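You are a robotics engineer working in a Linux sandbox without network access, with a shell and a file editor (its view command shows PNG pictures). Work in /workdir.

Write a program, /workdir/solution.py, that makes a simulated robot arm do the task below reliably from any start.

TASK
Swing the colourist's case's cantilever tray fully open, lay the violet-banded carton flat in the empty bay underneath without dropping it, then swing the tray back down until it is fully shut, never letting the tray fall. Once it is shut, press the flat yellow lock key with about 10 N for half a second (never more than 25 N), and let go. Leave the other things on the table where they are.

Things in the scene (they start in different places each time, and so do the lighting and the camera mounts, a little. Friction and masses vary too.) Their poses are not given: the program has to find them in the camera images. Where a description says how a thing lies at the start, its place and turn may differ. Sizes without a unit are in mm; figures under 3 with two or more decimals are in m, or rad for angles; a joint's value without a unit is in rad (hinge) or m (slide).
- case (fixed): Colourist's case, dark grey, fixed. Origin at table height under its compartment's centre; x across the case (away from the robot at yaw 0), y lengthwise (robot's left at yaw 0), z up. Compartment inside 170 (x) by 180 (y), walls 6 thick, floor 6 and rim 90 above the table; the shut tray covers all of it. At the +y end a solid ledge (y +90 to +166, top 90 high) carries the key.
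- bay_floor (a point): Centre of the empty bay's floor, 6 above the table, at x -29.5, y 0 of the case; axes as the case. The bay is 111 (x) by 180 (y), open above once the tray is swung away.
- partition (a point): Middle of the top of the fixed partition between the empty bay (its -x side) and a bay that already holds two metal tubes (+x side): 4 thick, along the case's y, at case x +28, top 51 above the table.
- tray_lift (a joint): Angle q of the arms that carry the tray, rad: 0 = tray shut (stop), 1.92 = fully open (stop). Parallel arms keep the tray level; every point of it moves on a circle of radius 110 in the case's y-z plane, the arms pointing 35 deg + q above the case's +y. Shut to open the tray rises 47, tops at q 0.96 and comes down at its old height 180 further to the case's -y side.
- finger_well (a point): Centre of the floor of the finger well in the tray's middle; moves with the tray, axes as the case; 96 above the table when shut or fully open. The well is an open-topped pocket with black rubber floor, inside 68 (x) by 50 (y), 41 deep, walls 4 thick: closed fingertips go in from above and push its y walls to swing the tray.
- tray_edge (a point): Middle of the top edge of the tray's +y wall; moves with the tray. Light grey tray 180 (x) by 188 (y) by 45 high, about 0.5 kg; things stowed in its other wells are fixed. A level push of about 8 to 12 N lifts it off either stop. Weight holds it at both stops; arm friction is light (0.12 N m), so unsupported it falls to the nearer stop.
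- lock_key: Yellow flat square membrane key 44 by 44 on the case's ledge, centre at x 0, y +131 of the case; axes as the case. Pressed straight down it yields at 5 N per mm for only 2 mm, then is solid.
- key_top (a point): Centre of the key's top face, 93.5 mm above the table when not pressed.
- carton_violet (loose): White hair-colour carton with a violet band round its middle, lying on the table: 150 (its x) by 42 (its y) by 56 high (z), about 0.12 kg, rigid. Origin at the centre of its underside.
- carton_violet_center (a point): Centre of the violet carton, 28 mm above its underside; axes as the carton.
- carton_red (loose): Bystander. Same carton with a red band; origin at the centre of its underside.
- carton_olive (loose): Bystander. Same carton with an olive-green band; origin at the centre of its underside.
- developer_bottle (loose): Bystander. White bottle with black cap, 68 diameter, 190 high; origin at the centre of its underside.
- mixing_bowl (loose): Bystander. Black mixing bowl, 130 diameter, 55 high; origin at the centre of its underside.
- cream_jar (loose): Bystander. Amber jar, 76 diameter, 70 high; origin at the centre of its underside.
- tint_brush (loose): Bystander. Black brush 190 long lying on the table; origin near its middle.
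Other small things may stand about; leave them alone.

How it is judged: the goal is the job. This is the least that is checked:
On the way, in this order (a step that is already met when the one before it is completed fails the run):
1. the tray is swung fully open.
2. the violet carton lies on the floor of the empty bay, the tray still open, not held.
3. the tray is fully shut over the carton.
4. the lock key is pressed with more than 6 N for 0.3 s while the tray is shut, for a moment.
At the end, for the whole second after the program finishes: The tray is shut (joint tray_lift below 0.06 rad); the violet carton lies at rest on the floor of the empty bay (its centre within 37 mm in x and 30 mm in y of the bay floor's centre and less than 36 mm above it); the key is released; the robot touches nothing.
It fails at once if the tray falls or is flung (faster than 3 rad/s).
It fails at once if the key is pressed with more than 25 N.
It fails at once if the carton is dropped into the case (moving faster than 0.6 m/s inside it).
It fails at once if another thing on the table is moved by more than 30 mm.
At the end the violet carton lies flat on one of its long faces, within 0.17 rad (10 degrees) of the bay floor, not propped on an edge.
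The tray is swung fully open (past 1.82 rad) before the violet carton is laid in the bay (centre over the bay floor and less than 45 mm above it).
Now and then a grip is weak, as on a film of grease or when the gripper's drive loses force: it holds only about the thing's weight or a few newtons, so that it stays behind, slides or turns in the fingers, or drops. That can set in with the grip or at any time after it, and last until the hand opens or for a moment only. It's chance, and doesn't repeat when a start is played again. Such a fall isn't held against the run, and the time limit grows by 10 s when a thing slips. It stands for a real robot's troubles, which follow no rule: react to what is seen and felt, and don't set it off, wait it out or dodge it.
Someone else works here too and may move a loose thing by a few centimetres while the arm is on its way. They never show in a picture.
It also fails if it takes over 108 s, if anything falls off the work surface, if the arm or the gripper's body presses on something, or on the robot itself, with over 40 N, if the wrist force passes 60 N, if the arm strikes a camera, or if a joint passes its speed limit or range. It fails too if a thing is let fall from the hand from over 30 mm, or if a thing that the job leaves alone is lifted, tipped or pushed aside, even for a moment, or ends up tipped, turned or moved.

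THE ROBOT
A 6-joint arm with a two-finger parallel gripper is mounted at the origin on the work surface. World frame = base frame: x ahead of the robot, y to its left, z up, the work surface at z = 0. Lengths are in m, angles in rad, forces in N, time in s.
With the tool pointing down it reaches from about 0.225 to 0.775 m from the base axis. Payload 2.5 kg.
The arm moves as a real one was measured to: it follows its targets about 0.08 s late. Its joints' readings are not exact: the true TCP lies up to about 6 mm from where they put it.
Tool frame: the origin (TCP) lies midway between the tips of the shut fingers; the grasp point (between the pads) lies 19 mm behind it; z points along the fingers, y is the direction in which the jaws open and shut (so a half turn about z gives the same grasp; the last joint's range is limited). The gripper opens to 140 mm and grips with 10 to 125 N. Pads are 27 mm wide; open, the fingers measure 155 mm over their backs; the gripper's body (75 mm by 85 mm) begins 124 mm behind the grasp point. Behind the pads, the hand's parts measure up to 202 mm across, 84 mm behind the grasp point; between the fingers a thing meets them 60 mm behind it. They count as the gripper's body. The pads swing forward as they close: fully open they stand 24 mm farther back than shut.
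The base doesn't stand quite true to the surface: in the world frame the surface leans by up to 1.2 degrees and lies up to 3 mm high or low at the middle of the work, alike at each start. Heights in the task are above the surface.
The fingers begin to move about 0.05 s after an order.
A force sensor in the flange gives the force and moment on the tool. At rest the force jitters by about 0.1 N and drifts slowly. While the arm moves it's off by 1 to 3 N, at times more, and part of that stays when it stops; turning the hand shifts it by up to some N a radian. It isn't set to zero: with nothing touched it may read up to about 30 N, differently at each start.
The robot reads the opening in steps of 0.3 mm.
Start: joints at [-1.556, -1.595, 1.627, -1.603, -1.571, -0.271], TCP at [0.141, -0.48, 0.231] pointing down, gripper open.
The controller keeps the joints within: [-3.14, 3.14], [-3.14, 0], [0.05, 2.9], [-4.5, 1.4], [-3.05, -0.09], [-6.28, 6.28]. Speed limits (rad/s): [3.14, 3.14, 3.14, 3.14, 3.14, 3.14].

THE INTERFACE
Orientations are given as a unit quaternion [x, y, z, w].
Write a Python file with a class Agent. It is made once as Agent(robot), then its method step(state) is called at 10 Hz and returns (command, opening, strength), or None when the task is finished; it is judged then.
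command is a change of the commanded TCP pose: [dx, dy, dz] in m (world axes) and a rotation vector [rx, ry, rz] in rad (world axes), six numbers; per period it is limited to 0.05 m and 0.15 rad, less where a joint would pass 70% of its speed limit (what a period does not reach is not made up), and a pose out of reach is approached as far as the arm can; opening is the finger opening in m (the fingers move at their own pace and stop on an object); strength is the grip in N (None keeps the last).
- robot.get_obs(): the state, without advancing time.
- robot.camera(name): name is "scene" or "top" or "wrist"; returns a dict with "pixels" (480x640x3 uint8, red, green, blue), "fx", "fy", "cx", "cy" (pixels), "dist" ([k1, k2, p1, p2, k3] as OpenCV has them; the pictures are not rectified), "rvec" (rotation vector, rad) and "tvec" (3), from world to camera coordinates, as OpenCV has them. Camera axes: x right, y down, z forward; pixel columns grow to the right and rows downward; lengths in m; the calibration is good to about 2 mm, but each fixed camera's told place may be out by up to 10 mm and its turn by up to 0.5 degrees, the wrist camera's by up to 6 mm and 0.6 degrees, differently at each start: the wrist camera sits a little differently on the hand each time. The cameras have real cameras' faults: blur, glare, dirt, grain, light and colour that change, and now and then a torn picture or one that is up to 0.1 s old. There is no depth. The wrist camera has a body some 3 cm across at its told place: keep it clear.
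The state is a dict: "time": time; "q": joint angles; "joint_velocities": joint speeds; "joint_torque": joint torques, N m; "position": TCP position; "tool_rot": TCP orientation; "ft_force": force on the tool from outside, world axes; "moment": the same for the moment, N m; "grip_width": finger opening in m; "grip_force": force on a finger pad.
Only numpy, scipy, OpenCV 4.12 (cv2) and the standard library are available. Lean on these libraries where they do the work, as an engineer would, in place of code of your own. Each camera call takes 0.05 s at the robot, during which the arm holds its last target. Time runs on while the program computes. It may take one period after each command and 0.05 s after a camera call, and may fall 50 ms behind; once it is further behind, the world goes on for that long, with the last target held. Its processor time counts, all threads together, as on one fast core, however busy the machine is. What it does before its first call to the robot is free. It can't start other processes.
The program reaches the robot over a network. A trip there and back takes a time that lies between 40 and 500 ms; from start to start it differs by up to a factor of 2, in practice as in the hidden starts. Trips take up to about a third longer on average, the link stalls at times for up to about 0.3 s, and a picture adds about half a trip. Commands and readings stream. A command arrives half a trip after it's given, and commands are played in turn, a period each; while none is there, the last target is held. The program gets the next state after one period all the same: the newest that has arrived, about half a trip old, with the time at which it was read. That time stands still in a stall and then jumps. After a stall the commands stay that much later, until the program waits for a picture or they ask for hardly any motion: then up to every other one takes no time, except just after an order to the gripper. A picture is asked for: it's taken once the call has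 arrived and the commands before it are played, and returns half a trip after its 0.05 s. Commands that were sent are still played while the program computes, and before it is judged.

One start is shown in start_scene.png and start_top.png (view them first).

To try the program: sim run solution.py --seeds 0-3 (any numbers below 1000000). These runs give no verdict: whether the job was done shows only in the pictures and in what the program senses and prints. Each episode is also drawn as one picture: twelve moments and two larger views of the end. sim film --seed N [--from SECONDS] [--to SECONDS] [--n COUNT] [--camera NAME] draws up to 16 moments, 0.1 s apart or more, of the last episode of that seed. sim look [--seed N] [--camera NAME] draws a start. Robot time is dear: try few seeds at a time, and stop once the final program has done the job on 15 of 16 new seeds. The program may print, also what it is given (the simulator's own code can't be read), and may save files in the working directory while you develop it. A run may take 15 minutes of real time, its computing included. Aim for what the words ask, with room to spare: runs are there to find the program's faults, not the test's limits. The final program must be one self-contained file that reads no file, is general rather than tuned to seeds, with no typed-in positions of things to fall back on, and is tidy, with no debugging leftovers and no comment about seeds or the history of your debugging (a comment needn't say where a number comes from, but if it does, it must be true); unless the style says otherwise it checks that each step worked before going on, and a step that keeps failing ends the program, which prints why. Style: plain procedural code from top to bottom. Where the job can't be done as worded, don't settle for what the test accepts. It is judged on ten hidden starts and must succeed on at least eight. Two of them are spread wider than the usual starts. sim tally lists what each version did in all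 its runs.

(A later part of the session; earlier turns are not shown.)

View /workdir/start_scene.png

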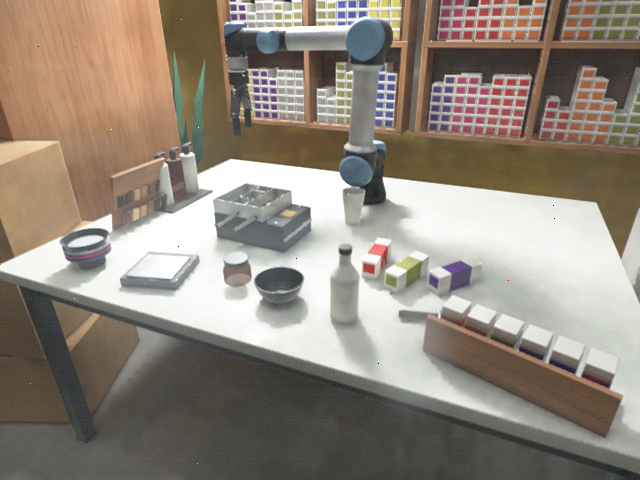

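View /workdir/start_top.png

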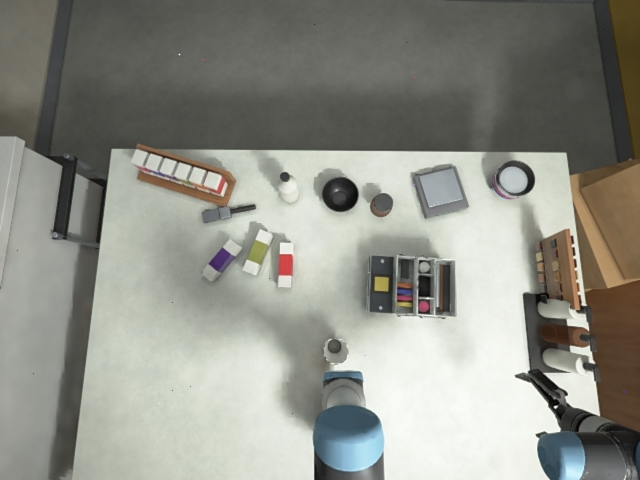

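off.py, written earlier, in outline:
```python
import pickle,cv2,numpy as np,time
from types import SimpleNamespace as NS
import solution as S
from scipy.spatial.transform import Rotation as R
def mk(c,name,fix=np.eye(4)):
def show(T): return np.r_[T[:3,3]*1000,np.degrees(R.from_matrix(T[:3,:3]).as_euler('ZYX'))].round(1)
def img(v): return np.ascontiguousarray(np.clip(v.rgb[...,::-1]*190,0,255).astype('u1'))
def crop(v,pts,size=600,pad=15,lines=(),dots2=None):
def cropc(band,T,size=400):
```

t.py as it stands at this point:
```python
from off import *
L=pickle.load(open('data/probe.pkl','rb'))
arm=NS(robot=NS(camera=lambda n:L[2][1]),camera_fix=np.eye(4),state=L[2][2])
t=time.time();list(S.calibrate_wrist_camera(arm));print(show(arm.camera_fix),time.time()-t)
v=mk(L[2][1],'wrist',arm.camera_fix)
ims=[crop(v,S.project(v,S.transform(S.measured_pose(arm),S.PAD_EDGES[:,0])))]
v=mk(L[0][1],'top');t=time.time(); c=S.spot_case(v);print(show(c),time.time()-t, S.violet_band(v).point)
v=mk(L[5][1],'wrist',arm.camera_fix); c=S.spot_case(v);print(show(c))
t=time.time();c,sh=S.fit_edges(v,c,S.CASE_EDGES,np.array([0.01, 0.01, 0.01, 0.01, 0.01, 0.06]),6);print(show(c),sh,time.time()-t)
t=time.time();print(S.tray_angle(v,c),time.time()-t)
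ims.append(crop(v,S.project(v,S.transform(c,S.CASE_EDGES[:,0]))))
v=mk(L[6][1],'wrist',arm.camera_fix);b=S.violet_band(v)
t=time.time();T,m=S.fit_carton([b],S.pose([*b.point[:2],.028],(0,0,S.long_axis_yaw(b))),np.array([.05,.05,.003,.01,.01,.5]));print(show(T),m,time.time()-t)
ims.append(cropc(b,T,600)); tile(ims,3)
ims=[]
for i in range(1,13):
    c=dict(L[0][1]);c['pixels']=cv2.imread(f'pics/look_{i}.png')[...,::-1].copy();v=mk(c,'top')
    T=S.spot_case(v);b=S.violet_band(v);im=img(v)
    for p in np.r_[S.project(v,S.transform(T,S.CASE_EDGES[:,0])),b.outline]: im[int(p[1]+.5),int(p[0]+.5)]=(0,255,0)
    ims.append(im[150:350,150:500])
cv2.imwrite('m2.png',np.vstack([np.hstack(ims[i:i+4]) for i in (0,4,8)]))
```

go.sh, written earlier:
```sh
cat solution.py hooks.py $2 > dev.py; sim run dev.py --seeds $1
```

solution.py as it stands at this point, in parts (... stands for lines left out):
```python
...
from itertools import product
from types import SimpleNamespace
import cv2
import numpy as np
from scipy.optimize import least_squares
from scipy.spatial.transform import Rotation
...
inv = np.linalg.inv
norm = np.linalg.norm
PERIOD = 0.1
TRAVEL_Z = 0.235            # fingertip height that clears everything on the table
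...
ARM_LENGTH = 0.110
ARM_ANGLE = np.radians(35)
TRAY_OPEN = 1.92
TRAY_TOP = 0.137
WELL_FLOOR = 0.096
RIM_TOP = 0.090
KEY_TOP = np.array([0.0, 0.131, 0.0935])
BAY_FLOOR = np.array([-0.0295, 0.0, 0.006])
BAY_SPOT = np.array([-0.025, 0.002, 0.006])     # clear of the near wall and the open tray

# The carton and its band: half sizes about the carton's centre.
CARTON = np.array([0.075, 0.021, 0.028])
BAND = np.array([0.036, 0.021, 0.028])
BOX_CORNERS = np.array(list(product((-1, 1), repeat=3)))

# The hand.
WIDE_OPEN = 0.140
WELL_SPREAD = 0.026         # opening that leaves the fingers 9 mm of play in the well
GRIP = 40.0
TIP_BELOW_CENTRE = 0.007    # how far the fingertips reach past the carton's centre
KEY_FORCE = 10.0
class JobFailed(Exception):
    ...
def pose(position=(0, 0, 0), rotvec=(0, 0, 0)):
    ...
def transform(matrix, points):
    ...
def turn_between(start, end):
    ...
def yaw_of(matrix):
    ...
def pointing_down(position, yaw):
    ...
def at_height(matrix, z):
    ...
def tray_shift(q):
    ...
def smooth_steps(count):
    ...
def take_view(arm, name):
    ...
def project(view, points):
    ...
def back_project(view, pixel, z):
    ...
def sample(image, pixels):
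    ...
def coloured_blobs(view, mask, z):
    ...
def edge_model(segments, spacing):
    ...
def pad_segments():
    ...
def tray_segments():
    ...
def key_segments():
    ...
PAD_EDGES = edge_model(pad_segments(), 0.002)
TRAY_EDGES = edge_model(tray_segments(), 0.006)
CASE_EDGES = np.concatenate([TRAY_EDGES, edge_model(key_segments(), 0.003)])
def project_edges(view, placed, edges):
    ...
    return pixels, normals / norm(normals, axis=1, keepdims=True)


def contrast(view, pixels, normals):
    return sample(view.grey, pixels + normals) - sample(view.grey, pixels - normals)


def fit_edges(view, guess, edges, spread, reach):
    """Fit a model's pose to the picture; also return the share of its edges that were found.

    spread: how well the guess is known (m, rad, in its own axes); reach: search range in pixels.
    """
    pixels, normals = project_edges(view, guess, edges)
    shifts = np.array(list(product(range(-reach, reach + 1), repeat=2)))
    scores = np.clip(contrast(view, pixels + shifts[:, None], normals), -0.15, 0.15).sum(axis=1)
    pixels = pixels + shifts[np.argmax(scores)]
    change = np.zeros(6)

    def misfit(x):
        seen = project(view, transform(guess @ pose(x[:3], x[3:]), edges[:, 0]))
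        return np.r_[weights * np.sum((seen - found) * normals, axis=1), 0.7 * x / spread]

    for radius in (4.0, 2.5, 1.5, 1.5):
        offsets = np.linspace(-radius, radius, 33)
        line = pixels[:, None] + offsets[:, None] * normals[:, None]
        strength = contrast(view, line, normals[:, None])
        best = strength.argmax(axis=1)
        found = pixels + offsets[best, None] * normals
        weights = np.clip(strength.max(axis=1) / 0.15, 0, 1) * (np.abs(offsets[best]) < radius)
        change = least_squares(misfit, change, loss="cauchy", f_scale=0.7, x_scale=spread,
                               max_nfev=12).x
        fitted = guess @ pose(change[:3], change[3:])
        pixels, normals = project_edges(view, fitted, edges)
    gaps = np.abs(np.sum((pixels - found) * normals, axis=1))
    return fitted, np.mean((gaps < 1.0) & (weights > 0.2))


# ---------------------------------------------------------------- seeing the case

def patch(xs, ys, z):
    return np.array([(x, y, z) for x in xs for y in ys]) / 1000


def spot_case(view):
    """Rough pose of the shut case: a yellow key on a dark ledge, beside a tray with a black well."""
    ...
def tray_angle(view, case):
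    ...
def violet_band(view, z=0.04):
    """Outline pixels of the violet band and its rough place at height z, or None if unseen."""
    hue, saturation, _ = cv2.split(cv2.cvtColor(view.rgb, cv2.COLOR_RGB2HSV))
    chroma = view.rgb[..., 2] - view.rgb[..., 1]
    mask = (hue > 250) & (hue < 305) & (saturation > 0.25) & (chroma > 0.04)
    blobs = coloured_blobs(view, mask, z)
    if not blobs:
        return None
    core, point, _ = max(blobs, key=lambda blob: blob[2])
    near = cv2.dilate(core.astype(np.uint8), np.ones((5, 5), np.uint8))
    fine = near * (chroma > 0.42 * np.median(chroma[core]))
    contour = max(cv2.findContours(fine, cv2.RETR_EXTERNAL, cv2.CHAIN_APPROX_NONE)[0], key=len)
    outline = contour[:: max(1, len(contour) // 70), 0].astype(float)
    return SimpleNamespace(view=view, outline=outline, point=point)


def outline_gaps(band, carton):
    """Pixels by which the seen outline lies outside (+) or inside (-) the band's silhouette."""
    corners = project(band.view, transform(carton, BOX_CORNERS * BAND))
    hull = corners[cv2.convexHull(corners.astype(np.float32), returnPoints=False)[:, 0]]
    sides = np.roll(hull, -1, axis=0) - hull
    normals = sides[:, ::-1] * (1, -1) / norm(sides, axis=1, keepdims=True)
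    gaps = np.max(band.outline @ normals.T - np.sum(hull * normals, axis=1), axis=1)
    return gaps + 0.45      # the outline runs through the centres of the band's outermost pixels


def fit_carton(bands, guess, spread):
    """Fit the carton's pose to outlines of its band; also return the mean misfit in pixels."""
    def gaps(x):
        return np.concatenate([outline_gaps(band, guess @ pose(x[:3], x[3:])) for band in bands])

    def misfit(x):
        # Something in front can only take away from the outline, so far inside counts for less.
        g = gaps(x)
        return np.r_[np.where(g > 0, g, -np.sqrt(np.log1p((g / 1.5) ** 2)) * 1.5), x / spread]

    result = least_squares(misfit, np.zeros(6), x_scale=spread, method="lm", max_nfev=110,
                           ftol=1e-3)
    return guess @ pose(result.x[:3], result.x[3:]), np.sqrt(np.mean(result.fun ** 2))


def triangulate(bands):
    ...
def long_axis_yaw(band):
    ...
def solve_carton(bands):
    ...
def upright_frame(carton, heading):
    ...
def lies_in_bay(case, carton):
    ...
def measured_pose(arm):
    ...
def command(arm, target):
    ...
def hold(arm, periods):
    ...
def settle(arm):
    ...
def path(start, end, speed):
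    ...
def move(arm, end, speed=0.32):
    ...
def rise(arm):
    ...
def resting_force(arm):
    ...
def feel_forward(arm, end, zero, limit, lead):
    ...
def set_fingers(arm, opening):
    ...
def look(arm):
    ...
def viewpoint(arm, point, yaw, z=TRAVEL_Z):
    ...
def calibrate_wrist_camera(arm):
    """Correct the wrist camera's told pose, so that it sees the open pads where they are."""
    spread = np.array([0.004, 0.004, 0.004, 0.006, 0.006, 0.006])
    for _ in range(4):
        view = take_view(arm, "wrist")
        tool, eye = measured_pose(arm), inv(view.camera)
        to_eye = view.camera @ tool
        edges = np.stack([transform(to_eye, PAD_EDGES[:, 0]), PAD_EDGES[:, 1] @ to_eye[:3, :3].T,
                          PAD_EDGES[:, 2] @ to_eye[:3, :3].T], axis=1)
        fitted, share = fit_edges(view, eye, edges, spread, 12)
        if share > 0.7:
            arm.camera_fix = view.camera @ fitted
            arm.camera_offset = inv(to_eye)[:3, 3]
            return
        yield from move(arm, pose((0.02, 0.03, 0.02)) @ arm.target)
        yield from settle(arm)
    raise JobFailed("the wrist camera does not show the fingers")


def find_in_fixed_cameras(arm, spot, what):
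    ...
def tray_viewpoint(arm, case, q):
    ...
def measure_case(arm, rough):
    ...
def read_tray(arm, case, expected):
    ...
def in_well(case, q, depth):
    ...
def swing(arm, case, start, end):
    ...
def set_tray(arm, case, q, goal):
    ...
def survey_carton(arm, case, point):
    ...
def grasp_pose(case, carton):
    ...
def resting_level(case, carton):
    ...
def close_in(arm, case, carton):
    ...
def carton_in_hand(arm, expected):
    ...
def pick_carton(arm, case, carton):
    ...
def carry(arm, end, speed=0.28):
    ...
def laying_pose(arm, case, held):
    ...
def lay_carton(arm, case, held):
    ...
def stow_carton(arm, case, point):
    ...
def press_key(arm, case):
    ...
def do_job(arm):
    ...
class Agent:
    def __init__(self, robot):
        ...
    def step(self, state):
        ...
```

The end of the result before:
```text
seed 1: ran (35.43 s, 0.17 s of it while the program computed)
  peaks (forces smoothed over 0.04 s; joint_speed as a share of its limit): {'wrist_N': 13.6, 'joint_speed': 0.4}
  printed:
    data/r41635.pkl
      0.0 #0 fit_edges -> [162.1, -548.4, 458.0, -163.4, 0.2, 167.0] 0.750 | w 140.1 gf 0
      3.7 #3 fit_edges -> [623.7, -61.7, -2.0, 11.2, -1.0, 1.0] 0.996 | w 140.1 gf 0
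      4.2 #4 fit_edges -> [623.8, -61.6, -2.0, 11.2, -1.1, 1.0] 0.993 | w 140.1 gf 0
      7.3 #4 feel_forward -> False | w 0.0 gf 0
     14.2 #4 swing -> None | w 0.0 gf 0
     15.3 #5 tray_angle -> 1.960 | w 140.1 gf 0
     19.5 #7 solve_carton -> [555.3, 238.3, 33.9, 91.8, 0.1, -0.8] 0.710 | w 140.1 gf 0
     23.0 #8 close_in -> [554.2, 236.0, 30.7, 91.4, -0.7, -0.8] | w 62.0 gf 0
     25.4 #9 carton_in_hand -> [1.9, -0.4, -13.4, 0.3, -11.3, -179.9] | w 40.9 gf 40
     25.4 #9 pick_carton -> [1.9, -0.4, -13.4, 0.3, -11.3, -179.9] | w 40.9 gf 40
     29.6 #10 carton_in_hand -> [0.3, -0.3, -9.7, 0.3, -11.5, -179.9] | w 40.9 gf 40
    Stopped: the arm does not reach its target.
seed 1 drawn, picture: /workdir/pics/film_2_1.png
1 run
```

```bash
cd /workdir; cat > v.py <<'E'
from off import *
import sys
L=pickle.load(open(sys.argv[1],'rb'))
def V(i): return mk(L['shots'][i][1],L['shots'][i][0],L['fix'])
ims=[]
for t,i,n,r in L['calls']:
    if n=='solve_carton':
        ims+=[cropc(S.violet_band(V(j)),r[0]) for j in (i-1,i)]
    if n=='close_in' and r is not None: ims.append(cropc(S.violet_band(V(i)),r))
    if n=='carton_in_hand' and r is not None: ims.append(cropc(S.violet_band(V(i)),L['shots'][i][3]@r))
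    if n=='tray_angle': ims.append(cv2.resize(img(V(i))[:400,120:520],(400,400)))
tile(ims,4)
E
cat > tr.py <<'E'
from off import *
import sys
L=pickle.load(open(sys.argv[1],'rb')); a,b=map(float,sys.argv[2:4]); k=int(sys.argv[4]) if len(sys.argv)>4 else 1
z=None
for st,T,op in L['steps'][::k]:
    if a<=st['time']<=b:
        if z is None: z=st['ft_force']
        print('%.2f'%st['time'],(st['position']*1000).round(1),(T[:3,3]*1000).round(1),(st['ft_force']-z).round(1),'w %.1f/%.0f gf %.0f qd %.3f'%(st['grip_width']*1000,op*1000,st['grip_force'],abs(st['joint_velocities']).max()))
E
python3 v.py data/r41635.pkl; python3 tr.py data/r41635.pkl 6.3 14.5 2;python3 tr.py data/r41635.pkl 30 35
```

View /workdir/m.png

```text
6.44 [621.7 -64.6 141. ] [621.8 -64.6 138.3] [0. 0. 0.] w 0.0/0 gf 0 qd 0.001
6.64 [621.7 -64.6 139.5] [621.8 -64.5 135.7] [0.4 0.1 0.4] w 0.0/0 gf 0 qd 0.033
6.84 [621.8 -64.5 136.8] [621.8 -64.5 133. ] [ 0.1  0.6 -0.5] w 0.0/0 gf 0 qd 0.033
7.03 [621.8 -64.5 134.2] [621.9 -64.4 130.3] [ 0.9 -0.3  0. ] w 0.0/0 gf 0 qd 0.032
7.24 [621.9 -64.4 131.5] [621.9 -64.4 130. ] [-0.1 -0.6 -0.2] w 0.0/0 gf 0 qd 0.033
7.44 [621.9 -64.4 130. ] [622.1 -64.9 121.2] [-0.5 -0.5  0.5] w 0.0/0 gf 0 qd 0.003
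7.64 [622.1 -64.7 126.3] [622.6 -65.6 107.1] [ 0.3 -0.6  1.1] w 0.0/0 gf 0 qd 0.126
7.84 [622.4 -65.3 112.5] [622.6 -65.8 104.6] [-0.5  1.   0.1] w 0.0/6 gf 0 qd 0.160
8.03 [622.5 -65.7 104.8] [622.6 -65.8 104.6] [ 0.3 -0.2  0.1] w 5.0/20 gf 0 qd 0.023
8.24 [622.6 -65.8 104.7] [622.6 -65.9 105.4] [ 0.2 -0.   0.7] w 18.6/26 gf 0 qd 0.001
8.44 [622.6 -65.7 104.8] [622.9 -67.1 107.3] [-0.1  0.9  0. ] w 25.9/26 gf 0 qd 0.011
8.63 [622.7 -66.5 106.2] [623.3 -69.6 110.9] [-0.4  0.4  0.4] w 26.1/26 gf 0 qd 0.026
8.83 [623.  -68.3 109.1] [623.9 -73.5 116.1] [-0.2 -0.2 -0. ] w 26.1/26 gf 0 qd 0.048
9.04 [623.4 -70.9 113.3] [624.9 -78.9 122.4] [-0.1  5.  -4.3] w 25.9/26 gf 3 qd 0.071
9.24 [624.1 -75.6 119.2] [626.1 -85.9 129.5] [-1.   6.  -2.7] w 25.9/26 gf 3 qd 0.086
9.43 [625.1 -81.6 125.7] [627.7 -94.5 136.7] [-2.2  5.2 -1.9] w 25.9/26 gf 3 qd 0.101
9.64 [626.6 -89.9 133.3] [ 629.6 -104.7  143.5] [-3.4  4.3 -1.8] w 25.9/26 gf 3 qd 0.116
9.83 [628.2 -99.2 140.1] [ 631.8 -116.4  149.4] [-3.1  3.7 -1.2] w 25.9/26 gf 2 qd 0.125
10.04 [ 630.5 -110.8  146.8] [ 634.3 -129.2  153.8] [-2.   3.1 -0.2] w 25.9/26 gf 2 qd 0.129
10.23 [ 632.8 -122.7  151.7] [ 636.9 -142.9  156.3] [-2.9  3.   1. ] w 25.9/26 gf 2 qd 0.127
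10.44 [ 635.6 -136.8  155.4] [ 639.7 -156.9  156.6] [-1.6  2.7  2.3] w 25.9/26 gf 1 qd 0.119
10.63 [ 638.4 -150.2  156.7] [ 642.4 -170.7  154.7] [-0.8  1.8  0.5] w 25.9/26 gf 1 qd 0.105
10.84 [ 641.3 -164.8  155.7] [ 645.1 -183.8  150.7] [-0.6  2.   1. ] w 25.9/26 gf 1 qd 0.087
11.03 [ 643.9 -177.8  152.8] [ 647.6 -195.9  145.1] [-0.3  0.5  0.8] w 25.9/26 gf 0 qd 0.084
11.24 [ 646.6 -191.   147.6] [ 649.9 -206.6  138.3] [-0.1  0.5 -0.2] w 26.1/26 gf 0 qd 0.084
11.43 [ 648.9 -202.   141.5] [ 651.8 -215.7  130.8] [-0.6 -2.  -0.3] w 26.1/26 gf 1 qd 0.078
11.64 [ 651.  -212.7  134.2] [ 653.4 -223.2  123.3] [-0.6 -4.5  2.3] w 25.9/26 gf 2 qd 0.073
11.83 [ 652.7 -221.   127.2] [ 654.7 -229.1  116.4] [-1.2 -6.9  4.5] w 25.9/26 gf 3 qd 0.065
12.03 [ 654.1 -228.   120.1] [ 655.7 -233.5  110.4] [-0.9 -8.8  3.8] w 25.9/26 gf 4 qd 0.062
12.24 [ 655.1 -233.5  113.4] [ 656.4 -236.4  105.9] [-2.  -9.2  4.1] w 25.9/26 gf 5 qd 0.054
12.44 [ 655.9 -237.2  108.2] [ 656.8 -238.2  103. ] [ -2.1 -11.1   4.1] w 25.9/26 gf 5 qd 0.043
12.64 [ 656.9 -238.3  104.8] [ 656.9 -238.7  102.1] [-1.4 -1.9 10. ] w 25.9/26 gf 4 qd 0.022
12.84 [ 657.4 -239.3  103.6] [ 656.9 -238.7  102.1] [-0.4 -2.5 11.1] w 25.9/20 gf 5 qd 0.009
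13.04 [ 657.  -238.9  102.5] [ 656.9 -238.7  102.1] [-0.1  0.2  0.5] w 19.7/13 gf 0 qd 0.009
13.24 [ 656.9 -238.7  102.1] [ 656.9 -238.7  102.1] [ 0.  -0.2  0.3] w 13.3/6 gf 0 qd 0.002
13.44 [ 656.9 -238.7  102. ] [ 656.9 -238.7  102.1] [-0.  -0.1  0.2] w 6.7/0 gf 0 qd 0.001
13.64 [ 656.9 -238.7  102.1] [ 656.7 -239.4  117.1] [0.1 0.1 0.2] w 0.3/0 gf 0 qd 0.001
13.83 [ 656.6 -238.9  107.4] [ 656.4 -240.9  150.8] [ 0.7 -0.2 -2.5] w 0.0/0 gf 0 qd 0.204
14.04 [ 656.6 -240.2  135.9] [ 656.1 -242.1  177.8] [ 0.8 -0.9  0.2] w 0.0/0 gf 0 qd 0.412
14.23 [ 656.4 -241.8  167.3] [ 652.7 -242.2  183.8] [-0.5 -0.4  1.8] w 0.0/140 gf 0 qd 0.313
14.43 [ 655.5 -242.4  181.9] [ 628.4 -241.5  198.2] [ 0.5  0.2 -1. ] w 5.8/140 gf 0 qd 0.054
30.02 [598.9 -64.1 122.9] [598.5 -63.3 121.1] [0. 0. 0.] w 40.9/0 gf 40 qd 0.011
30.12 [598.6 -63.6 122.4] [598.5 -63.3 118.2] [-0.4  0.3  0.2] w 40.9/0 gf 40 qd 0.015
30.23 [598.5 -63.4 121.7] [598.5 -63.3 113.4] [ 0.2  0.5 -0.5] w 40.9/0 gf 40 qd 0.018
30.32 [598.5 -63.4 120.5] [598.5 -63.3 107.2] [-0.5  0.4 -0.3] w 40.9/0 gf 40 qd 0.055
30.43 [598.5 -63.3 117.2] [598.5 -63.3  99.5] [ 1.5  0.3 -0.4] w 40.9/0 gf 40 qd 0.100
30.52 [598.5 -63.4 112.2] [598.5 -63.3  90.9] [-0.2 -0.4 -0.2] w 40.9/0 gf 40 qd 0.142
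30.62 [598.5 -63.3 105.7] [598.5 -63.3  81.7] [-0.  -0.6  0.2] w 40.9/0 gf 40 qd 0.174
30.73 [598.5 -63.4  98. ] [598.5 -63.3  72.3] [-0.1  0.8 -0.2] w 40.9/0 gf 40 qd 0.200
30.82 [598.5 -63.3  90. ] [598.5 -63.3  63.1] [-0.  -1.3  0.1] w 40.9/0 gf 40 qd 0.216
30.93 [598.5 -63.3  80.1] [598.5 -63.3  54.5] [ 0.4 -0.4 -0.7] w 40.9/0 gf 40 qd 0.223
31.02 [598.5 -63.3  70.7] [598.5 -63.3  46.9] [-0.5 -0.5 -1.8] w 40.9/0 gf 40 qd 0.223
31.12 [598.4 -63.3  61.6] [598.5 -63.3  40.6] [-0.1 -0.8 -0.7] w 40.9/0 gf 40 qd 0.209
31.23 [598.4 -63.3  53.2] [598.5 -63.3  35.9] [-0.2  0.2  0. ] w 40.9/0 gf 40 qd 0.188
31.32 [598.4 -63.3  45.9] [598.5 -63.3  33. ] [-0.9  0.4 -1. ] w 40.9/0 gf 40 qd 0.159
31.43 [598.4 -63.2  39.9] [598.5 -63.3  32. ] [-3.4  5.2 13.6] w 40.9/0 gf 41 qd 0.104
31.52 [599.  -62.7  36.4] [598.5 -63.3  32. ] [-1.9  6.5 12.1] w 40.9/0 gf 42 qd 0.084
31.62 [599.1 -62.7  33.9] [598.5 -63.3  32. ] [-2.   5.7 12.1] w 40.9/0 gf 42 qd 0.035
31.73 [599.  -62.7  33. ] [598.5 -63.3  32. ] [-2.5  6.4 12.7] w 40.9/0 gf 42 qd 0.007
31.82 [599.1 -62.7  33. ] [598.5 -63.3  32. ] [-2.8  6.4 12.8] w 40.9/0 gf 42 qd 0.002
31.92 [599.  -62.7  32.9] [598.5 -63.3  32. ] [-2.6  6.6 12.7] w 40.9/0 gf 42 qd 0.001
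32.02 [599.1 -62.7  32.9] [598.5 -63.3  32. ] [-2.7  6.7 12.6] w 40.9/0 gf 42 qd 0.001
32.12 [599.1 -62.7  32.9] [598.5 -63.3  32. ] [-2.6  6.4 12.7] w 40.9/0 gf 42 qd 0.001
32.22 [599.1 -62.7  32.9] [598.5 -63.3  32. ] [-2.8  6.5 12.8] w 40.9/0 gf 42 qd 0.001
32.32 [599.1 -62.7  33. ] [598.5 -63.3  32. ] [-3.   6.3 12.8] w 40.9/0 gf 42 qd 0.001
32.42 [599.1 -62.7  33. ] [598.5 -63.3  32. ] [-2.8  6.5 12.8] w 40.9/0 gf 42 qd 0.001
32.52 [599.  -62.7  32.9] [598.5 -63.3  32. ] [-2.5  6.6 12.7] w 40.9/0 gf 42 qd 0.001
32.62 [599.1 -62.7  33. ] [598.5 -63.3  32. ] [-2.8  6.5 12.6] w 40.9/0 gf 42 qd 0.001
32.72 [599.1 -62.7  32.9] [598.5 -63.3  32. ] [-2.9  6.7 12.7] w 40.9/0 gf 42 qd 0.001
32.83 [599.1 -62.7  33. ] [598.5 -63.3  32. ] [-2.7  6.4 12.8] w 40.9/0 gf 42 qd 0.002
32.92 [599.1 -62.7  33. ] [598.5 -63.3  32. ] [-2.6  6.4 12.9] w 40.9/0 gf 42 qd 0.002
33.02 [599.1 -62.7  33. ] [598.5 -63.3  32. ] [-2.8  6.3 12.9] w 40.9/0 gf 42 qd 0.001
33.12 [599.1 -62.7  33. ] [598.5 -63.3  32. ] [-2.9  6.6 12.6] w 40.9/0 gf 42 qd 0.001
33.23 [599.  -62.7  32.9] [598.5 -63.3  32. ] [-2.9  6.4 12.8] w 40.9/0 gf 42 qd 0.001
33.32 [599.  -62.7  32.9] [598.5 -63.3  32. ] [-2.8  6.6 12.5] w 40.9/0 gf 42 qd 0.001
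33.42 [599.1 -62.7  32.9] [598.5 -63.3  32. ] [-2.9  6.5 12.7] w 40.9/0 gf 42 qd 0.001
33.52 [599.  -62.7  32.9] [598.5 -63.3  32. ] [-2.8  6.5 12.6] w 40.9/0 gf 42 qd 0.001
33.62 [599.1 -62.7  32.9] [598.5 -63.3  32. ] [-2.8  6.4 12.7] w 40.9/0 gf 42 qd 0.002
33.73 [599.1 -62.7  33. ] [598.5 -63.3  32. ] [-2.6  6.5 12.9] w 40.9/0 gf 42 qd 0.001
33.83 [599.1 -62.7  33. ] [598.5 -63.3  32. ] [-2.9  6.6 12.7] w 40.9/0 gf 42 qd 0.001
33.92 [599.  -62.7  32.9] [598.5 -63.3  32. ] [-2.9  6.5 12.8] w 40.9/0 gf 42 qd 0.002
34.02 [599.  -62.7  32.9] [598.5 -63.3  32. ] [-2.8  6.4 12.5] w 40.9/0 gf 42 qd 0.001
```

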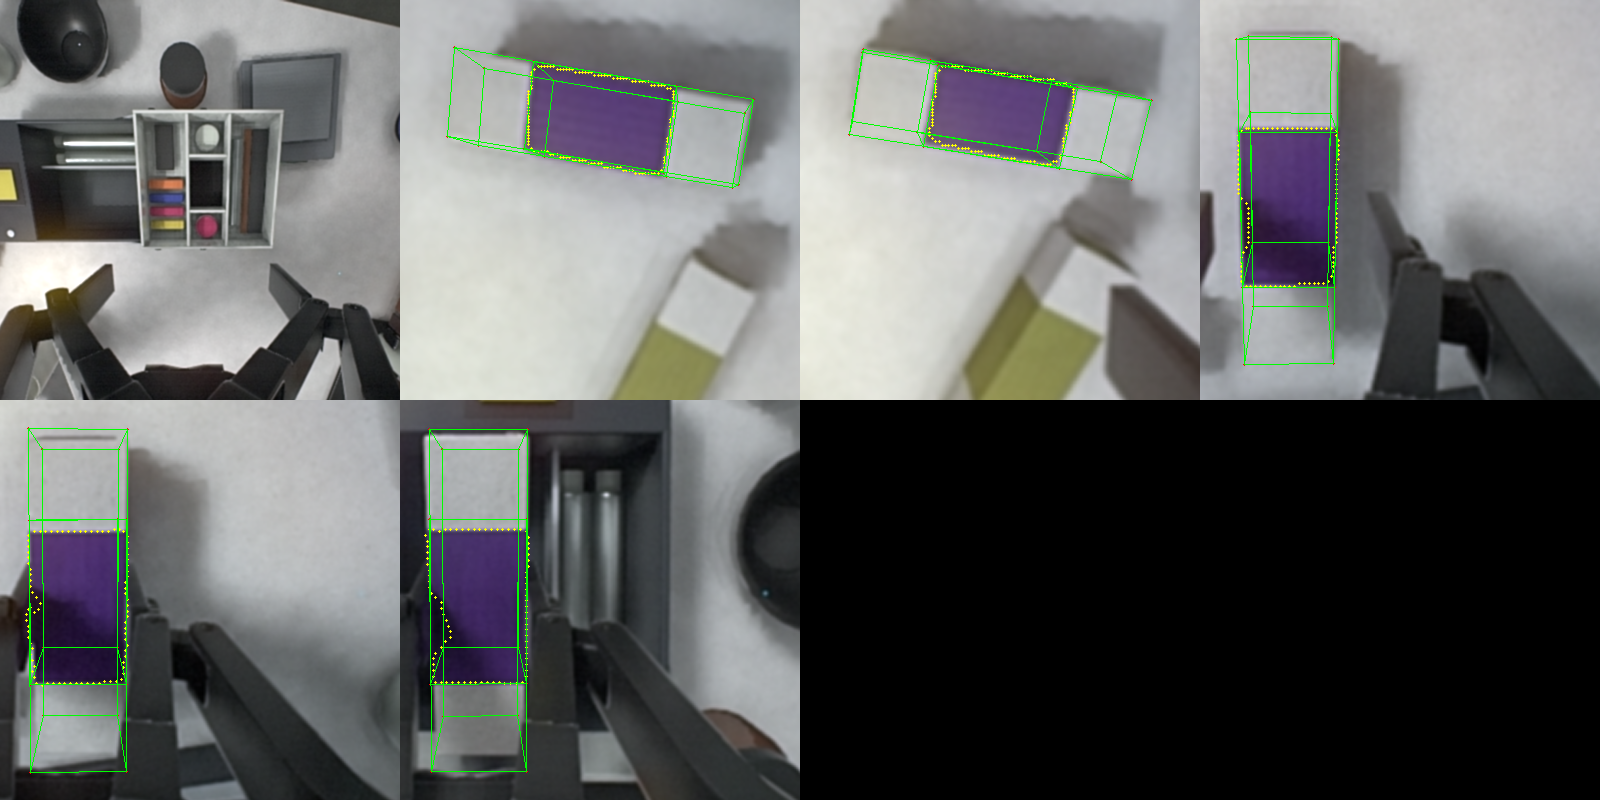

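```bash
cd /workdir; python3 - <<'E'
s=open('solution.py').read()
a=s.index('def outline_gaps'); b=s.index('def fit_carton')
s=s[:a]+'''def outline_gaps(band, carton):
    """Pixels by which the seen outline lies outside (+) or inside (-) the band's visible faces."""
    faces = project(band.view, transform(carton, BAND_FACES * BAND))
    sides = faces[:, [1, 2, 3, 0]] - faces
    normals = sides[..., ::-1] * (-1, 1) / (norm(sides, axis=2, keepdims=True) + 1e-9)
    gaps = np.max(normals @ band.outline.T - np.sum(faces * normals, axis=2)[..., None], axis=1)
    facing = np.sum(normals[:, 0] * sides[:, 1], axis=1)
    # The outline runs through the centres of the band's outermost pixels.
    return gaps[facing <= max(0, facing.min())].min(axis=0) + 0.45


'''+s[b:]
s=s.replace('''BOX_CORNERS = np.array(list(product((-1, 1), repeat=3)))
''','''BAND_FACES = np.array([[(-1, y, z), (1, y, z), (1, -z, y), (-1, -z, y)]     # anticlockwise
                       for y, z in product((-1, 1), repeat=2)])[:, ::-1]
''')
s=s.replace('''    fine = near * (chroma > 0.42 * np.median(chroma[core]))
''','''    shaded = (hue > 235) & (hue < 320) & (saturation > 0.8 * np.median(saturation[core]))
    fine = near * ((chroma > 0.45 * np.median(chroma[core])) | shaded)
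''')
s=s.replace('''    core, point, _ = max''','''    core, point, _ = max''')
s=s.replace("(saturation > 0.25) & (chroma > 0.04)","(saturation > 0.25) & (chroma > 0.02)")
open('solution.py','w').write(s)
E
sed -i 's/^BL=/S.BOX_CORNERS=np.array(list(S.product((-1,1),repeat=3)))\nBL=/' off.py
cat > t.py <<'E'
from off import *
f=S.BAND_FACES; print([np.cross(q[1]-q[0],q[2]-q[1])@q.mean(0) for q in f])
L=pickle.load(open('data/r41635.pkl','rb'))
def V(i): return mk(L['shots'][i][1],L['shots'][i][0],L['fix'])
case=L['calls'][2][3][0]
T,sh=S.fit_edges(V(5),case@S.pose(S.tray_shift(1.92)),S.TRAY_EDGES,np.array([0.01, 0.01, 0.01, 0.01, 0.01, 0.06]),6)
print(show(np.linalg.inv(case)@T),sh, S.transform(np.linalg.inv(case)@T,[0,0,.137]), show(L['fix']))
B={i:S.violet_band(V(i)) for i in range(6,11)}
for h in (.033,.034,.035,.036,.037):
    S.BAND[0]=h; t=time.time()
    T,m=S.solve_carton([B[6],B[7]]); print(h,show(T),m,time.time()-t)
    for i in (9,10):
        e=S.pointing_down((0,0,-.007),0); tool=L['shots'][i][3];jaw=np.array([0,1,0])
        H,m=S.fit_carton([B[i]],tool@e,np.r_[0.03 - 0.028 * jaw, 0.01 + 0.15 * jaw]); print('   ',show(np.linalg.inv(tool)@H),m)
    if h==.035: ims=[cropc(B[6],T),cropc(B[7],T),cropc(B[10],H)]
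v=V(0); ims.append(crop(v,S.project(v,S.transform(L['shots'][0][3],S.PAD_EDGES[:,0]))[:39],400))
tile(ims,4)
E
python3 t.py
```

View /workdir/m.png

```text
[np.float64(4.0), np.float64(4.0), np.float64(4.0), np.float64(4.0)]
[  -4.6 -182.6   -0.1   -0.1    0.2   -0.3] 0.9700854700854701 [-0.0041 -0.1818  0.1369] [-2.7  4.6 -1.7 -0.3 -0.2  0.1]
0.033 [554.9 238.1  39.5  93.4  -0.3  -0.9] 1.1180757155712768 0.46640968322753906
    [   1.1   -0.3  -15.8    0.1  -10.7 -179.9] 0.7379577936346311
    [  2.2  -0.7 -16.5   0.8  -9.  179.8] 0.8421441374468671
0.034 [555.1 238.2  37.1  92.6  -0.5  -0.9] 0.8369743904411001 0.4413421154022217
    [   2.3   -0.3  -14.3    0.2   -6.1 -179.9] 0.6644558325297958
    [  3.6  -0.6 -15.4   0.7  -4.2 179.9] 0.8657335280251542
0.035 [555.2 238.2  34.8  92.2  -0.5  -0.9] 0.5979368774660483 0.09846878051757812
    [   3.5   -0.4  -13.4    0.3   -2.2 -179.8] 0.6311177556871677
    [  4.9  -0.7 -14.9   0.7  -0.3 179.9] 0.9000387698600812
0.036 [555.4 238.3  32.6  91.6  -0.8  -0.9] 0.4655776323606835 0.08948159217834473
    [   4.4   -0.4  -12.8    0.5    1.1 -179.8] 0.621347498590102
    [  6.   -0.7 -14.7   0.7   3.  180. ] 0.9439192840554205
0.037 [555.6 238.   30.3  91.3   0.1  -0.9] 0.4958913063303341 0.1086721420288086
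    [   5.2   -0.4  -12.4    0.5    4.  -179.8] 0.6321418728843599
    [   7.    -0.7  -14.8    0.7    5.9 -180. ] 0.9925414632735066
```

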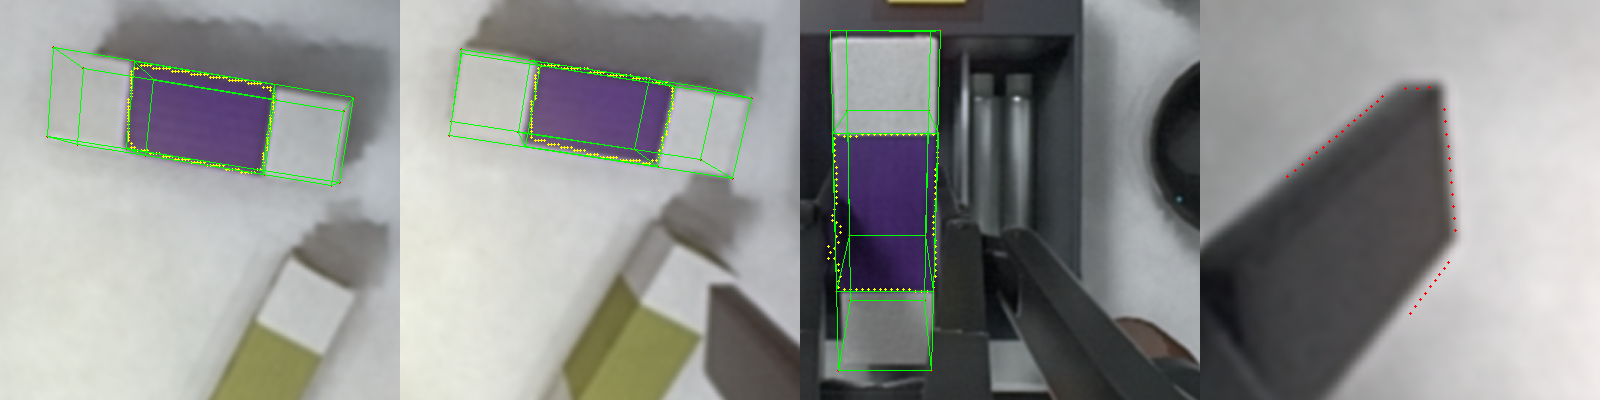

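```bash
cd /workdir; cat > x_cal.py <<'E'
def do_job(arm):
    arm.target = measured_pose(arm)
    yield from calibrate_wrist_camera(arm)
    rough_case = find_in_fixed_cameras(arm, spot_case, "case")
    case = yield from measure_case(arm, rough_case)
    p=transform(case,(0,0.02,0.26))
    for a in (-2,-1,0,1):
        yield from move(arm,pointing_down(p,yaw_of(case)+a*1.55))
        yield from hold(arm,2)
        yield from look(arm)
    yield from move(arm,pointing_down(p,yaw_of(case)))
    yield from press_key(arm,case)
E
bash go.sh 2 x_cal.py
```

```text
seed 2: stopped at 4.08 s: the program stopped with an error, or used up its computing time (4.08 s)
  peaks (forces smoothed over 0.04 s; joint_speed as a share of its limit): {'wrist_N': 0.94, 'joint_speed': 0.06}
  printed:
    Traceback (most recent call last):
      File "/workdir/dev.py", line 809, in step
        r=super().step(st)
      File "/workdir/dev.py", line 773, in step
        return next(self.job, None)
      File "/workdir/dev.py", line 815, in do_job
        yield from calibrate_wrist_camera(arm)
      File "/workdir/dev.py", line 481, in calibrate_wrist_camera
        raise JobFailed("the wrist camera does not show the fingers")
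    program.JobFailed: the wrist camera does not show the fingers
    data/r67387.pkl
      0.0 #0 fit_edges -> [157.5, -547.8, 456.2, -163.9, -0.3, 167.0] 0.648 | w 140.1 gf 0
      1.0 #1 fit_edges -> [177.6, -517.8, 476.2, -163.9, -0.3, 166.9] 0.648 | w 140.1 gf 0
      2.0 #2 fit_edges -> [197.6, -487.5, 496.3, -163.9, -0.3, 167.0] 0.648 | w 140.1 gf 0
      3.0 #3 fit_edges -> [217.4, -457.3, 516.3, -163.8, -0.2, 167.0] 0.648 | w 140.1 gf 0
seed 2 drawn, picture: /workdir/pics/film_3_2.png
1 run
```

```bash
cd /workdir; sed -i 's/if share > 0.7:/if share > 0.55:/' solution.py; bash go.sh 2 x_cal.py
```

```text
seed 2: ran (26.26 s)
  peaks (forces smoothed over 0.04 s; joint_speed as a share of its limit): {'wrist_N': 9.03, 'joint_speed': 0.38}
  printed:
    data/r67387.pkl
      0.0 #0 fit_edges -> [157.5, -547.8, 456.2, -163.9, -0.3, 167.0] 0.648 | w 140.1 gf 0
      3.3 #2 fit_edges -> [524.8, -82.9, -3.7, -8.3, -0.4, 1.5] 0.981 | w 140.1 gf 0
      3.8 #3 fit_edges -> [524.7, -82.9, -3.7, -8.3, -0.4, 1.5] 0.981 | w 140.1 gf 0
     22.8 #7 feel_forward -> True | w 0.0 gf 1
     24.8 #7 press_key -> None | w 0.0 gf 0
seed 2 drawn, picture: /workdir/pics/film_4_2.png
1 run
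```

```bash
cd /workdir; python3 tr.py data/r67387.pkl 19 25 2; cat > t.py <<'E'
from off import *
from scipy.optimize import least_squares
inv=np.linalg.inv
L=pickle.load(open('data/r67387.pkl','rb'));print(show(L['fix']))
def V(i,f=L['fix']): return mk(L['shots'][i][1],L['shots'][i][0],f)
case=L['calls'][2][3][0]
print('key',S.transform(case,S.KEY_TOP))
obs=[]
for i in range(3,8):
    v=V(i);T,sh=S.fit_edges(v,case,S.TRAY_EDGES,np.array([0.01, 0.01, 0.01, 0.03, 0.03, 0.06]),8)
    print(show(T@S.pose((0,0,.137))),sh); obs.append((V(i,np.eye(4)),S.project(v,S.transform(T,S.TRAY_EDGES[:,0]))))
def res(x):
    r=[]
    for v,p in obs:
        w=NS(camera=S.pose(x[:3],x[3:6])@L['fix']@v.camera,matrix=v.matrix)
        r.append((S.project(w,S.transform(case@S.pose(x[6:9],x[9:]),S.TRAY_EDGES[:,0]))-p).ravel()*.2)
    return np.r_[np.concatenate(r),x[2]*1000,x[5]*100]
r=least_squares(res,np.zeros(12));print(r.x,np.std(r.fun)*5)
fix=S.pose(r.x[:3],r.x[3:6])@L['fix'];print(show(fix))
v=V(0,fix);tool=L['shots'][0][3]
ims=[]
# rectify onto the pads' inner planes and front plane
for s in (-1,1):
    X,Z=np.meshgrid(np.arange(-25,25,.125),np.arange(-15,-75,-.125))
    P=np.stack([X,s*70+0*X,Z],-1)/1000
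    im=cv2.remap(img(v),S.project(v,S.transform(tool,P)).astype('f'),None,cv2.INTER_CUBIC)
    cv2.rectangle(im,(92,72),(308,479),(0,0,255),1); ims.append(im)
for s in (-1,1):
    X,Z=np.meshgrid(np.arange(50,100,.125),np.arange(-15,-75,-.125))
    P=np.stack([13.5+0*X,s*X,Z],-1)/1000
    im=cv2.remap(img(v),S.project(v,S.transform(tool,P)).astype('f'),None,cv2.INTER_CUBIC)
    cv2.rectangle(im,(160,72),(220,479),(0,0,255),1); ims.append(im)
tile(ims,4)
E
python3 t.py
```

View /workdir/m.png

```text
19.12 [524.8 -69.7 256.7] [524.8 -69.7 256.7] [0. 0. 0.] w 140.1/140 gf 0 qd 0.760
19.32 [524.8 -69.7 256.7] [524.8 -69.7 256.7] [ 0.4  0.4 -0. ] w 140.1/140 gf 0 qd 0.475
19.52 [524.8 -69.7 256.7] [526.9 -56.4 248.1] [ 0.1  0.2 -0.4] w 140.1/0 gf 0 qd 0.147
19.72 [525.7 -64.8 253.6] [532.2 -22.6 226.4] [ 0.1 -2.1  0.5] w 109.3/0 gf 0 qd 0.138
19.92 [529.8 -39.5 237.2] [538.2  15.8 201.6] [-1.  -0.1 -0.5] w 59.2/0 gf 0 qd 0.310
20.12 [535.7  -1.5 212.7] [542.1  40.9 185.5] [1.3 0.2 0.2] w 9.5/0 gf 0 qd 0.340
20.32 [540.5  31.2 191.7] [542.7  44.3 183.3] [0.7 0.1 0.3] w 0.0/0 gf 0 qd 0.210
20.52 [542.5  44.  183.4] [542.7  44.3 167.4] [-0.1  0.  -0.8] w 0.0/0 gf 0 qd 0.025
20.72 [542.9  44.3 177.5] [542.7  44.3 131.9] [0.7 0.6 1. ] w 0.0/0 gf 0 qd 0.233
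20.92 [542.9  44.2 148.9] [542.7  44.3 103.4] [0.7 0.6 1.5] w 0.0/0 gf 0 qd 0.460
21.12 [542.6  44.3 114.6] [542.7  44.3  99.3] [-0.3 -0.2  0.3] w 0.0/0 gf 0 qd 0.347
21.32 [542.5  44.3  99.6] [542.7  44.3  99.3] [ 0.4  0.8 -0.6] w 0.0/0 gf 0 qd 0.042
21.52 [542.7  44.3  99.3] [542.7  44.3  99.3] [ 0.6  0.1 -0.1] w 0.0/0 gf 0 qd 0.002
21.72 [542.7  44.3  99.3] [542.7  44.3  98.5] [ 0.7 -0.   0.3] w 0.0/0 gf 0 qd 0.001
21.92 [542.7  44.3  98.8] [542.7  44.3  97.7] [ 1.1 -0.6  0.2] w 0.0/0 gf 0 qd 0.009
22.12 [542.7  44.3  98. ] [542.7  44.3  96.9] [ 1.  -0.3  0.3] w 0.0/0 gf 0 qd 0.010
22.32 [542.7  44.3  97.3] [542.7  44.3  96.1] [0.6 0.1 0.2] w 0.0/0 gf 0 qd 0.011
22.52 [542.7  44.3  96.4] [542.7  44.3  95.3] [ 0.4 -0.5 -0.1] w 0.0/0 gf 0 qd 0.011
22.72 [542.7  44.3  95.7] [542.7  44.3  94.5] [-0.1 -0.3  1.5] w 0.0/0 gf 1 qd 0.010
22.92 [542.7  44.3  95.1] [542.7  44.3  94.5] [-1.5  0.1  4.8] w 0.0/0 gf 2 qd 0.009
23.12 [542.7  44.3  94.8] [542.7  44.3  93.7] [-2.3  0.1  6. ] w 0.0/0 gf 3 qd 0.001
23.32 [542.7  44.3  94.6] [542.7  44.3  93.7] [-2.7  0.2  6.8] w 0.0/0 gf 3 qd 0.013
23.52 [542.7  44.3  94.1] [542.7  44.3  93.7] [-3.9  0.3  9. ] w 0.0/0 gf 4 qd 0.001
23.72 [542.8  44.3  94.2] [542.7  44.3  93.7] [-4.   0.2  9. ] w 0.0/0 gf 4 qd 0.001
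23.92 [542.8  44.3  94.2] [542.7  44.3  93.7] [-4.   0.2  9.1] w 0.0/0 gf 4 qd 0.001
24.12 [542.8  44.3  94.2] [542.7  44.3  98.1] [-3.8  0.2  9. ] w 0.0/0 gf 4 qd 0.000
24.32 [542.7  44.3  95. ] [542.7  44.3 128.5] [-1.9 -0.5  4.5] w 0.0/0 gf 2 qd 0.072
24.52 [542.4  44.3 108.6] [542.7  44.3 166.4] [-0.3 -0.5 -1.3] w 0.0/0 gf 0 qd 0.370
24.72 [542.8  44.3 144.9] [542.7  44.3 183.3] [-0.3 -1.1 -1.5] w 0.0/0 gf 0 qd 0.485
[1.6 6.1 0.6 0.3 0.1 0.1]
key [0.5427 0.0443 0.0933]
[523.2 -86.3 133.   -8.3  -0.7   1.2] 0.9786324786324786
[522.6 -86.9 130.9  -8.4  -1.5   1.3] 0.8974358974358975
[521.9 -87.1 131.6  -8.5  -1.    1. ] 0.8888888888888888
[521.9 -87.3 130.9  -8.3  -0.7   0.6] 0.905982905982906
[522.6 -87.4 131.3  -8.5  -1.    1.2] 0.9743589743589743
[-0.0044 -0.001   0.     -0.0024  0.0127 -0.0057  0.0008 -0.0013 -0.001  -0.0033 -0.0122 -0.009 ] 0.20240507921666065
[-2.7  5.1  0.5 -0.   0.9 -0. ]
```

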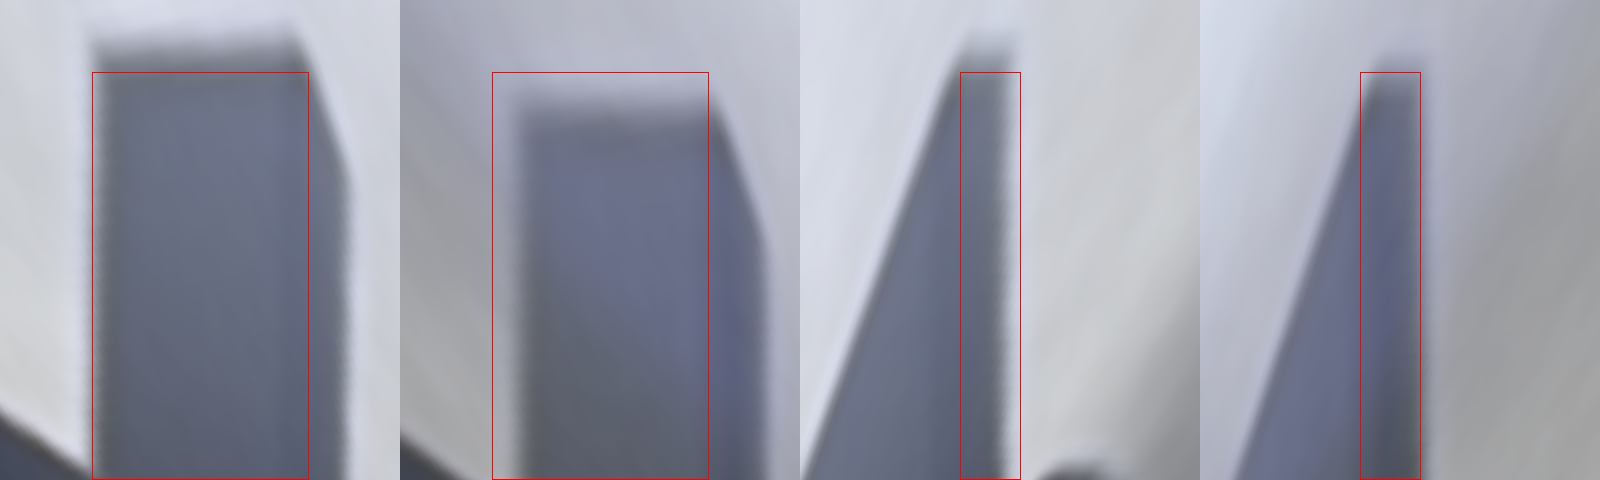

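```bash
cd /workdir; python3 - <<'E'
s=open('solution.py').read()
a=s.index('def fit_edges'); b=s.index('# ---------------------------------------------------------------- seeing the case')
s=s[:a]+'''def fit_edges(view, guess, edges, spread, reach):
    """Fit a model's pose to the picture; also return the share of its edges that were found.

    spread: how well the guess is known (m, rad, in its own axes); reach: search range in pixels.
    Bright things bleed into dark ones, so a seventh unknown shifts all edges to their dark side.
    """
    pixels, normals = project_edges(view, guess, edges)
    shifts = np.array(list(product(range(-reach, reach + 1), repeat=2)))
    scores = np.clip(contrast(view, pixels + shifts[:, None], normals), -0.15, 0.15).sum(axis=1)
    pixels = pixels + shifts[np.argmax(scores)]
    change, spread = np.zeros(7), np.r_[spread, 1.0]

    def misfit(x):
        seen = project(view, transform(guess @ pose(x[:3], x[3:6]), edges[:, 0]))
        return np.r_[weights * (np.sum((seen - found) * normals, axis=1) - x[6]), 0.7 * x / spread]

    for radius in (4.0, 2.5, 1.5, 1.5):
        offsets = np.linspace(-radius, radius, 33)
        line = pixels[:, None] + offsets[:, None] * normals[:, None]
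        strength = contrast(view, line, normals[:, None])
        best = strength.argmax(axis=1)
        found = pixels + offsets[best, None] * normals
        weights = np.clip(strength.max(axis=1) / 0.15, 0, 1) * (np.abs(offsets[best]) < radius)
        change = least_squares(misfit, change, loss="cauchy", f_scale=0.7, x_scale=spread,
                               max_nfev=12).x
        fitted = guess @ pose(change[:3], change[3:6])
        pixels, normals = project_edges(view, fitted, edges)
        pixels = pixels - change[6] * normals
    gaps = np.abs(np.sum((pixels - found) * normals, axis=1))
    return fitted, np.mean((gaps < 1.0) & (weights > 0.2))


'''+s[b:]
open('solution.py','w').write(s)
E
cat > t.py <<'E'
from off import *
inv=np.linalg.inv
ls=S.least_squares; last=[0]
def ls2(*a,**k): r=ls(*a,**k); last[0]=r; return r
S.least_squares=ls2
def segres(segs,sp):
    f=last[0].fun;i=0;o=[]
    for s in segs:
        n=len(S.edge_model([s],sp)); o.append(np.median(f[i:i+n])); i+=n
    return np.round(o,2)
for fn in('r41635','r67387'):
    L=pickle.load(open(f'data/{fn}.pkl','rb'))
    arm=NS(robot=NS(camera=lambda n:L['shots'][0][1]),camera_fix=np.eye(4),state=L['steps'][0][0])
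    list(S.calibrate_wrist_camera(arm));print(show(L['fix']),show(arm.camera_fix),last[0].x[6],segres(S.pad_segments(),.002))
    case=L['calls'][2][3][0]
    for i in ([3,4] if fn=='r41635' else range(2,8)):
        v=mk(L['shots'][i][1],'wrist',arm.camera_fix)
        T,sh=S.fit_edges(v,case,S.CASE_EDGES,np.array([0.01, 0.01, 0.01, 0.01, 0.01, 0.06]),8)
        print(show(T@S.pose((0,0,.137))),S.transform(T,S.KEY_TOP),'%.2f %.2f'%(sh,last[0].x[6]),segres(S.tray_segments(),.006))
E
python3 t.py
```

```text
[-2.7  4.6 -1.7 -0.3 -0.2  0.1] [-3.7  2.7  0.5 -0.2  0.  -0.1] 0.9462338138843823 [ 0.09 -0.07  0.07  0.09 -0.08  0.01 -0.09 -0.08]
[621.5 -64.2 138.   11.2  -1.3   1. ] [0.5969 0.0652 0.0968] 1.00 0.17 [ 0.07  0.   -0.19  0.   -0.    0.09 -0.01 -0.19  0.1   0.01]
[621.5 -64.3 138.   11.2  -1.3   1. ] [0.5969 0.0652 0.0968] 1.00 0.17 [ 0.    0.01 -0.28  0.01 -0.01  0.09 -0.01 -0.17  0.09  0.01]
[1.6 6.1 0.6 0.3 0.1 0.1] [1.8 4.2 2.7 0.3 0.1 0. ] 0.9416561012729668 [-0.19 -0.    0.02 -0.07  0.01  0.01  0.03  0.03]
[522.6 -86.3 136.2  -8.3  -0.7   1.3] [0.5421 0.0442 0.0957] 0.97 0.16 [ 0.   -0.   -0.18 -0.1  -0.1   0.09 -0.01 -0.1   0.1   0.  ]
[522.6 -86.3 136.2  -8.3  -0.6   1.3] [0.5421 0.0442 0.0957] 0.97 0.16 [ 0.14 -0.01 -0.2  -0.09 -0.1   0.1  -0.01 -0.09  0.09  0.01]
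[522.9 -86.7 134.8  -8.4  -1.    1.5] [0.5429 0.0438 0.0946] 0.91 0.26 [ 0.01 -0.01  0.    0.01  0.22  0.09 -0.17 -0.    0.02 -0.19]
[522.  -86.6 134.5  -8.4  -0.6   1.5] [0.5416 0.044  0.0944] 0.90 0.19 [ 0.    0.03 -0.23  0.15  0.11  0.19 -0.04 -0.29  0.22 -0.03]
[521.7 -87.2 134.7  -8.4  -0.8   0.9] [0.5415 0.043  0.0933] 0.91 0.28 [ 0.07 -0.01  0.    0.1   0.1   0.28  0.   -0.18 -0.01  0.27]
[522.7 -87.5 135.2  -8.5  -0.9   1.4] [0.5429 0.043  0.0948] 0.99 0.33 [ 0.27 -0.09 -0.01  0.   -0.01  0.09 -0.01 -0.    0.16 -0.18]
```

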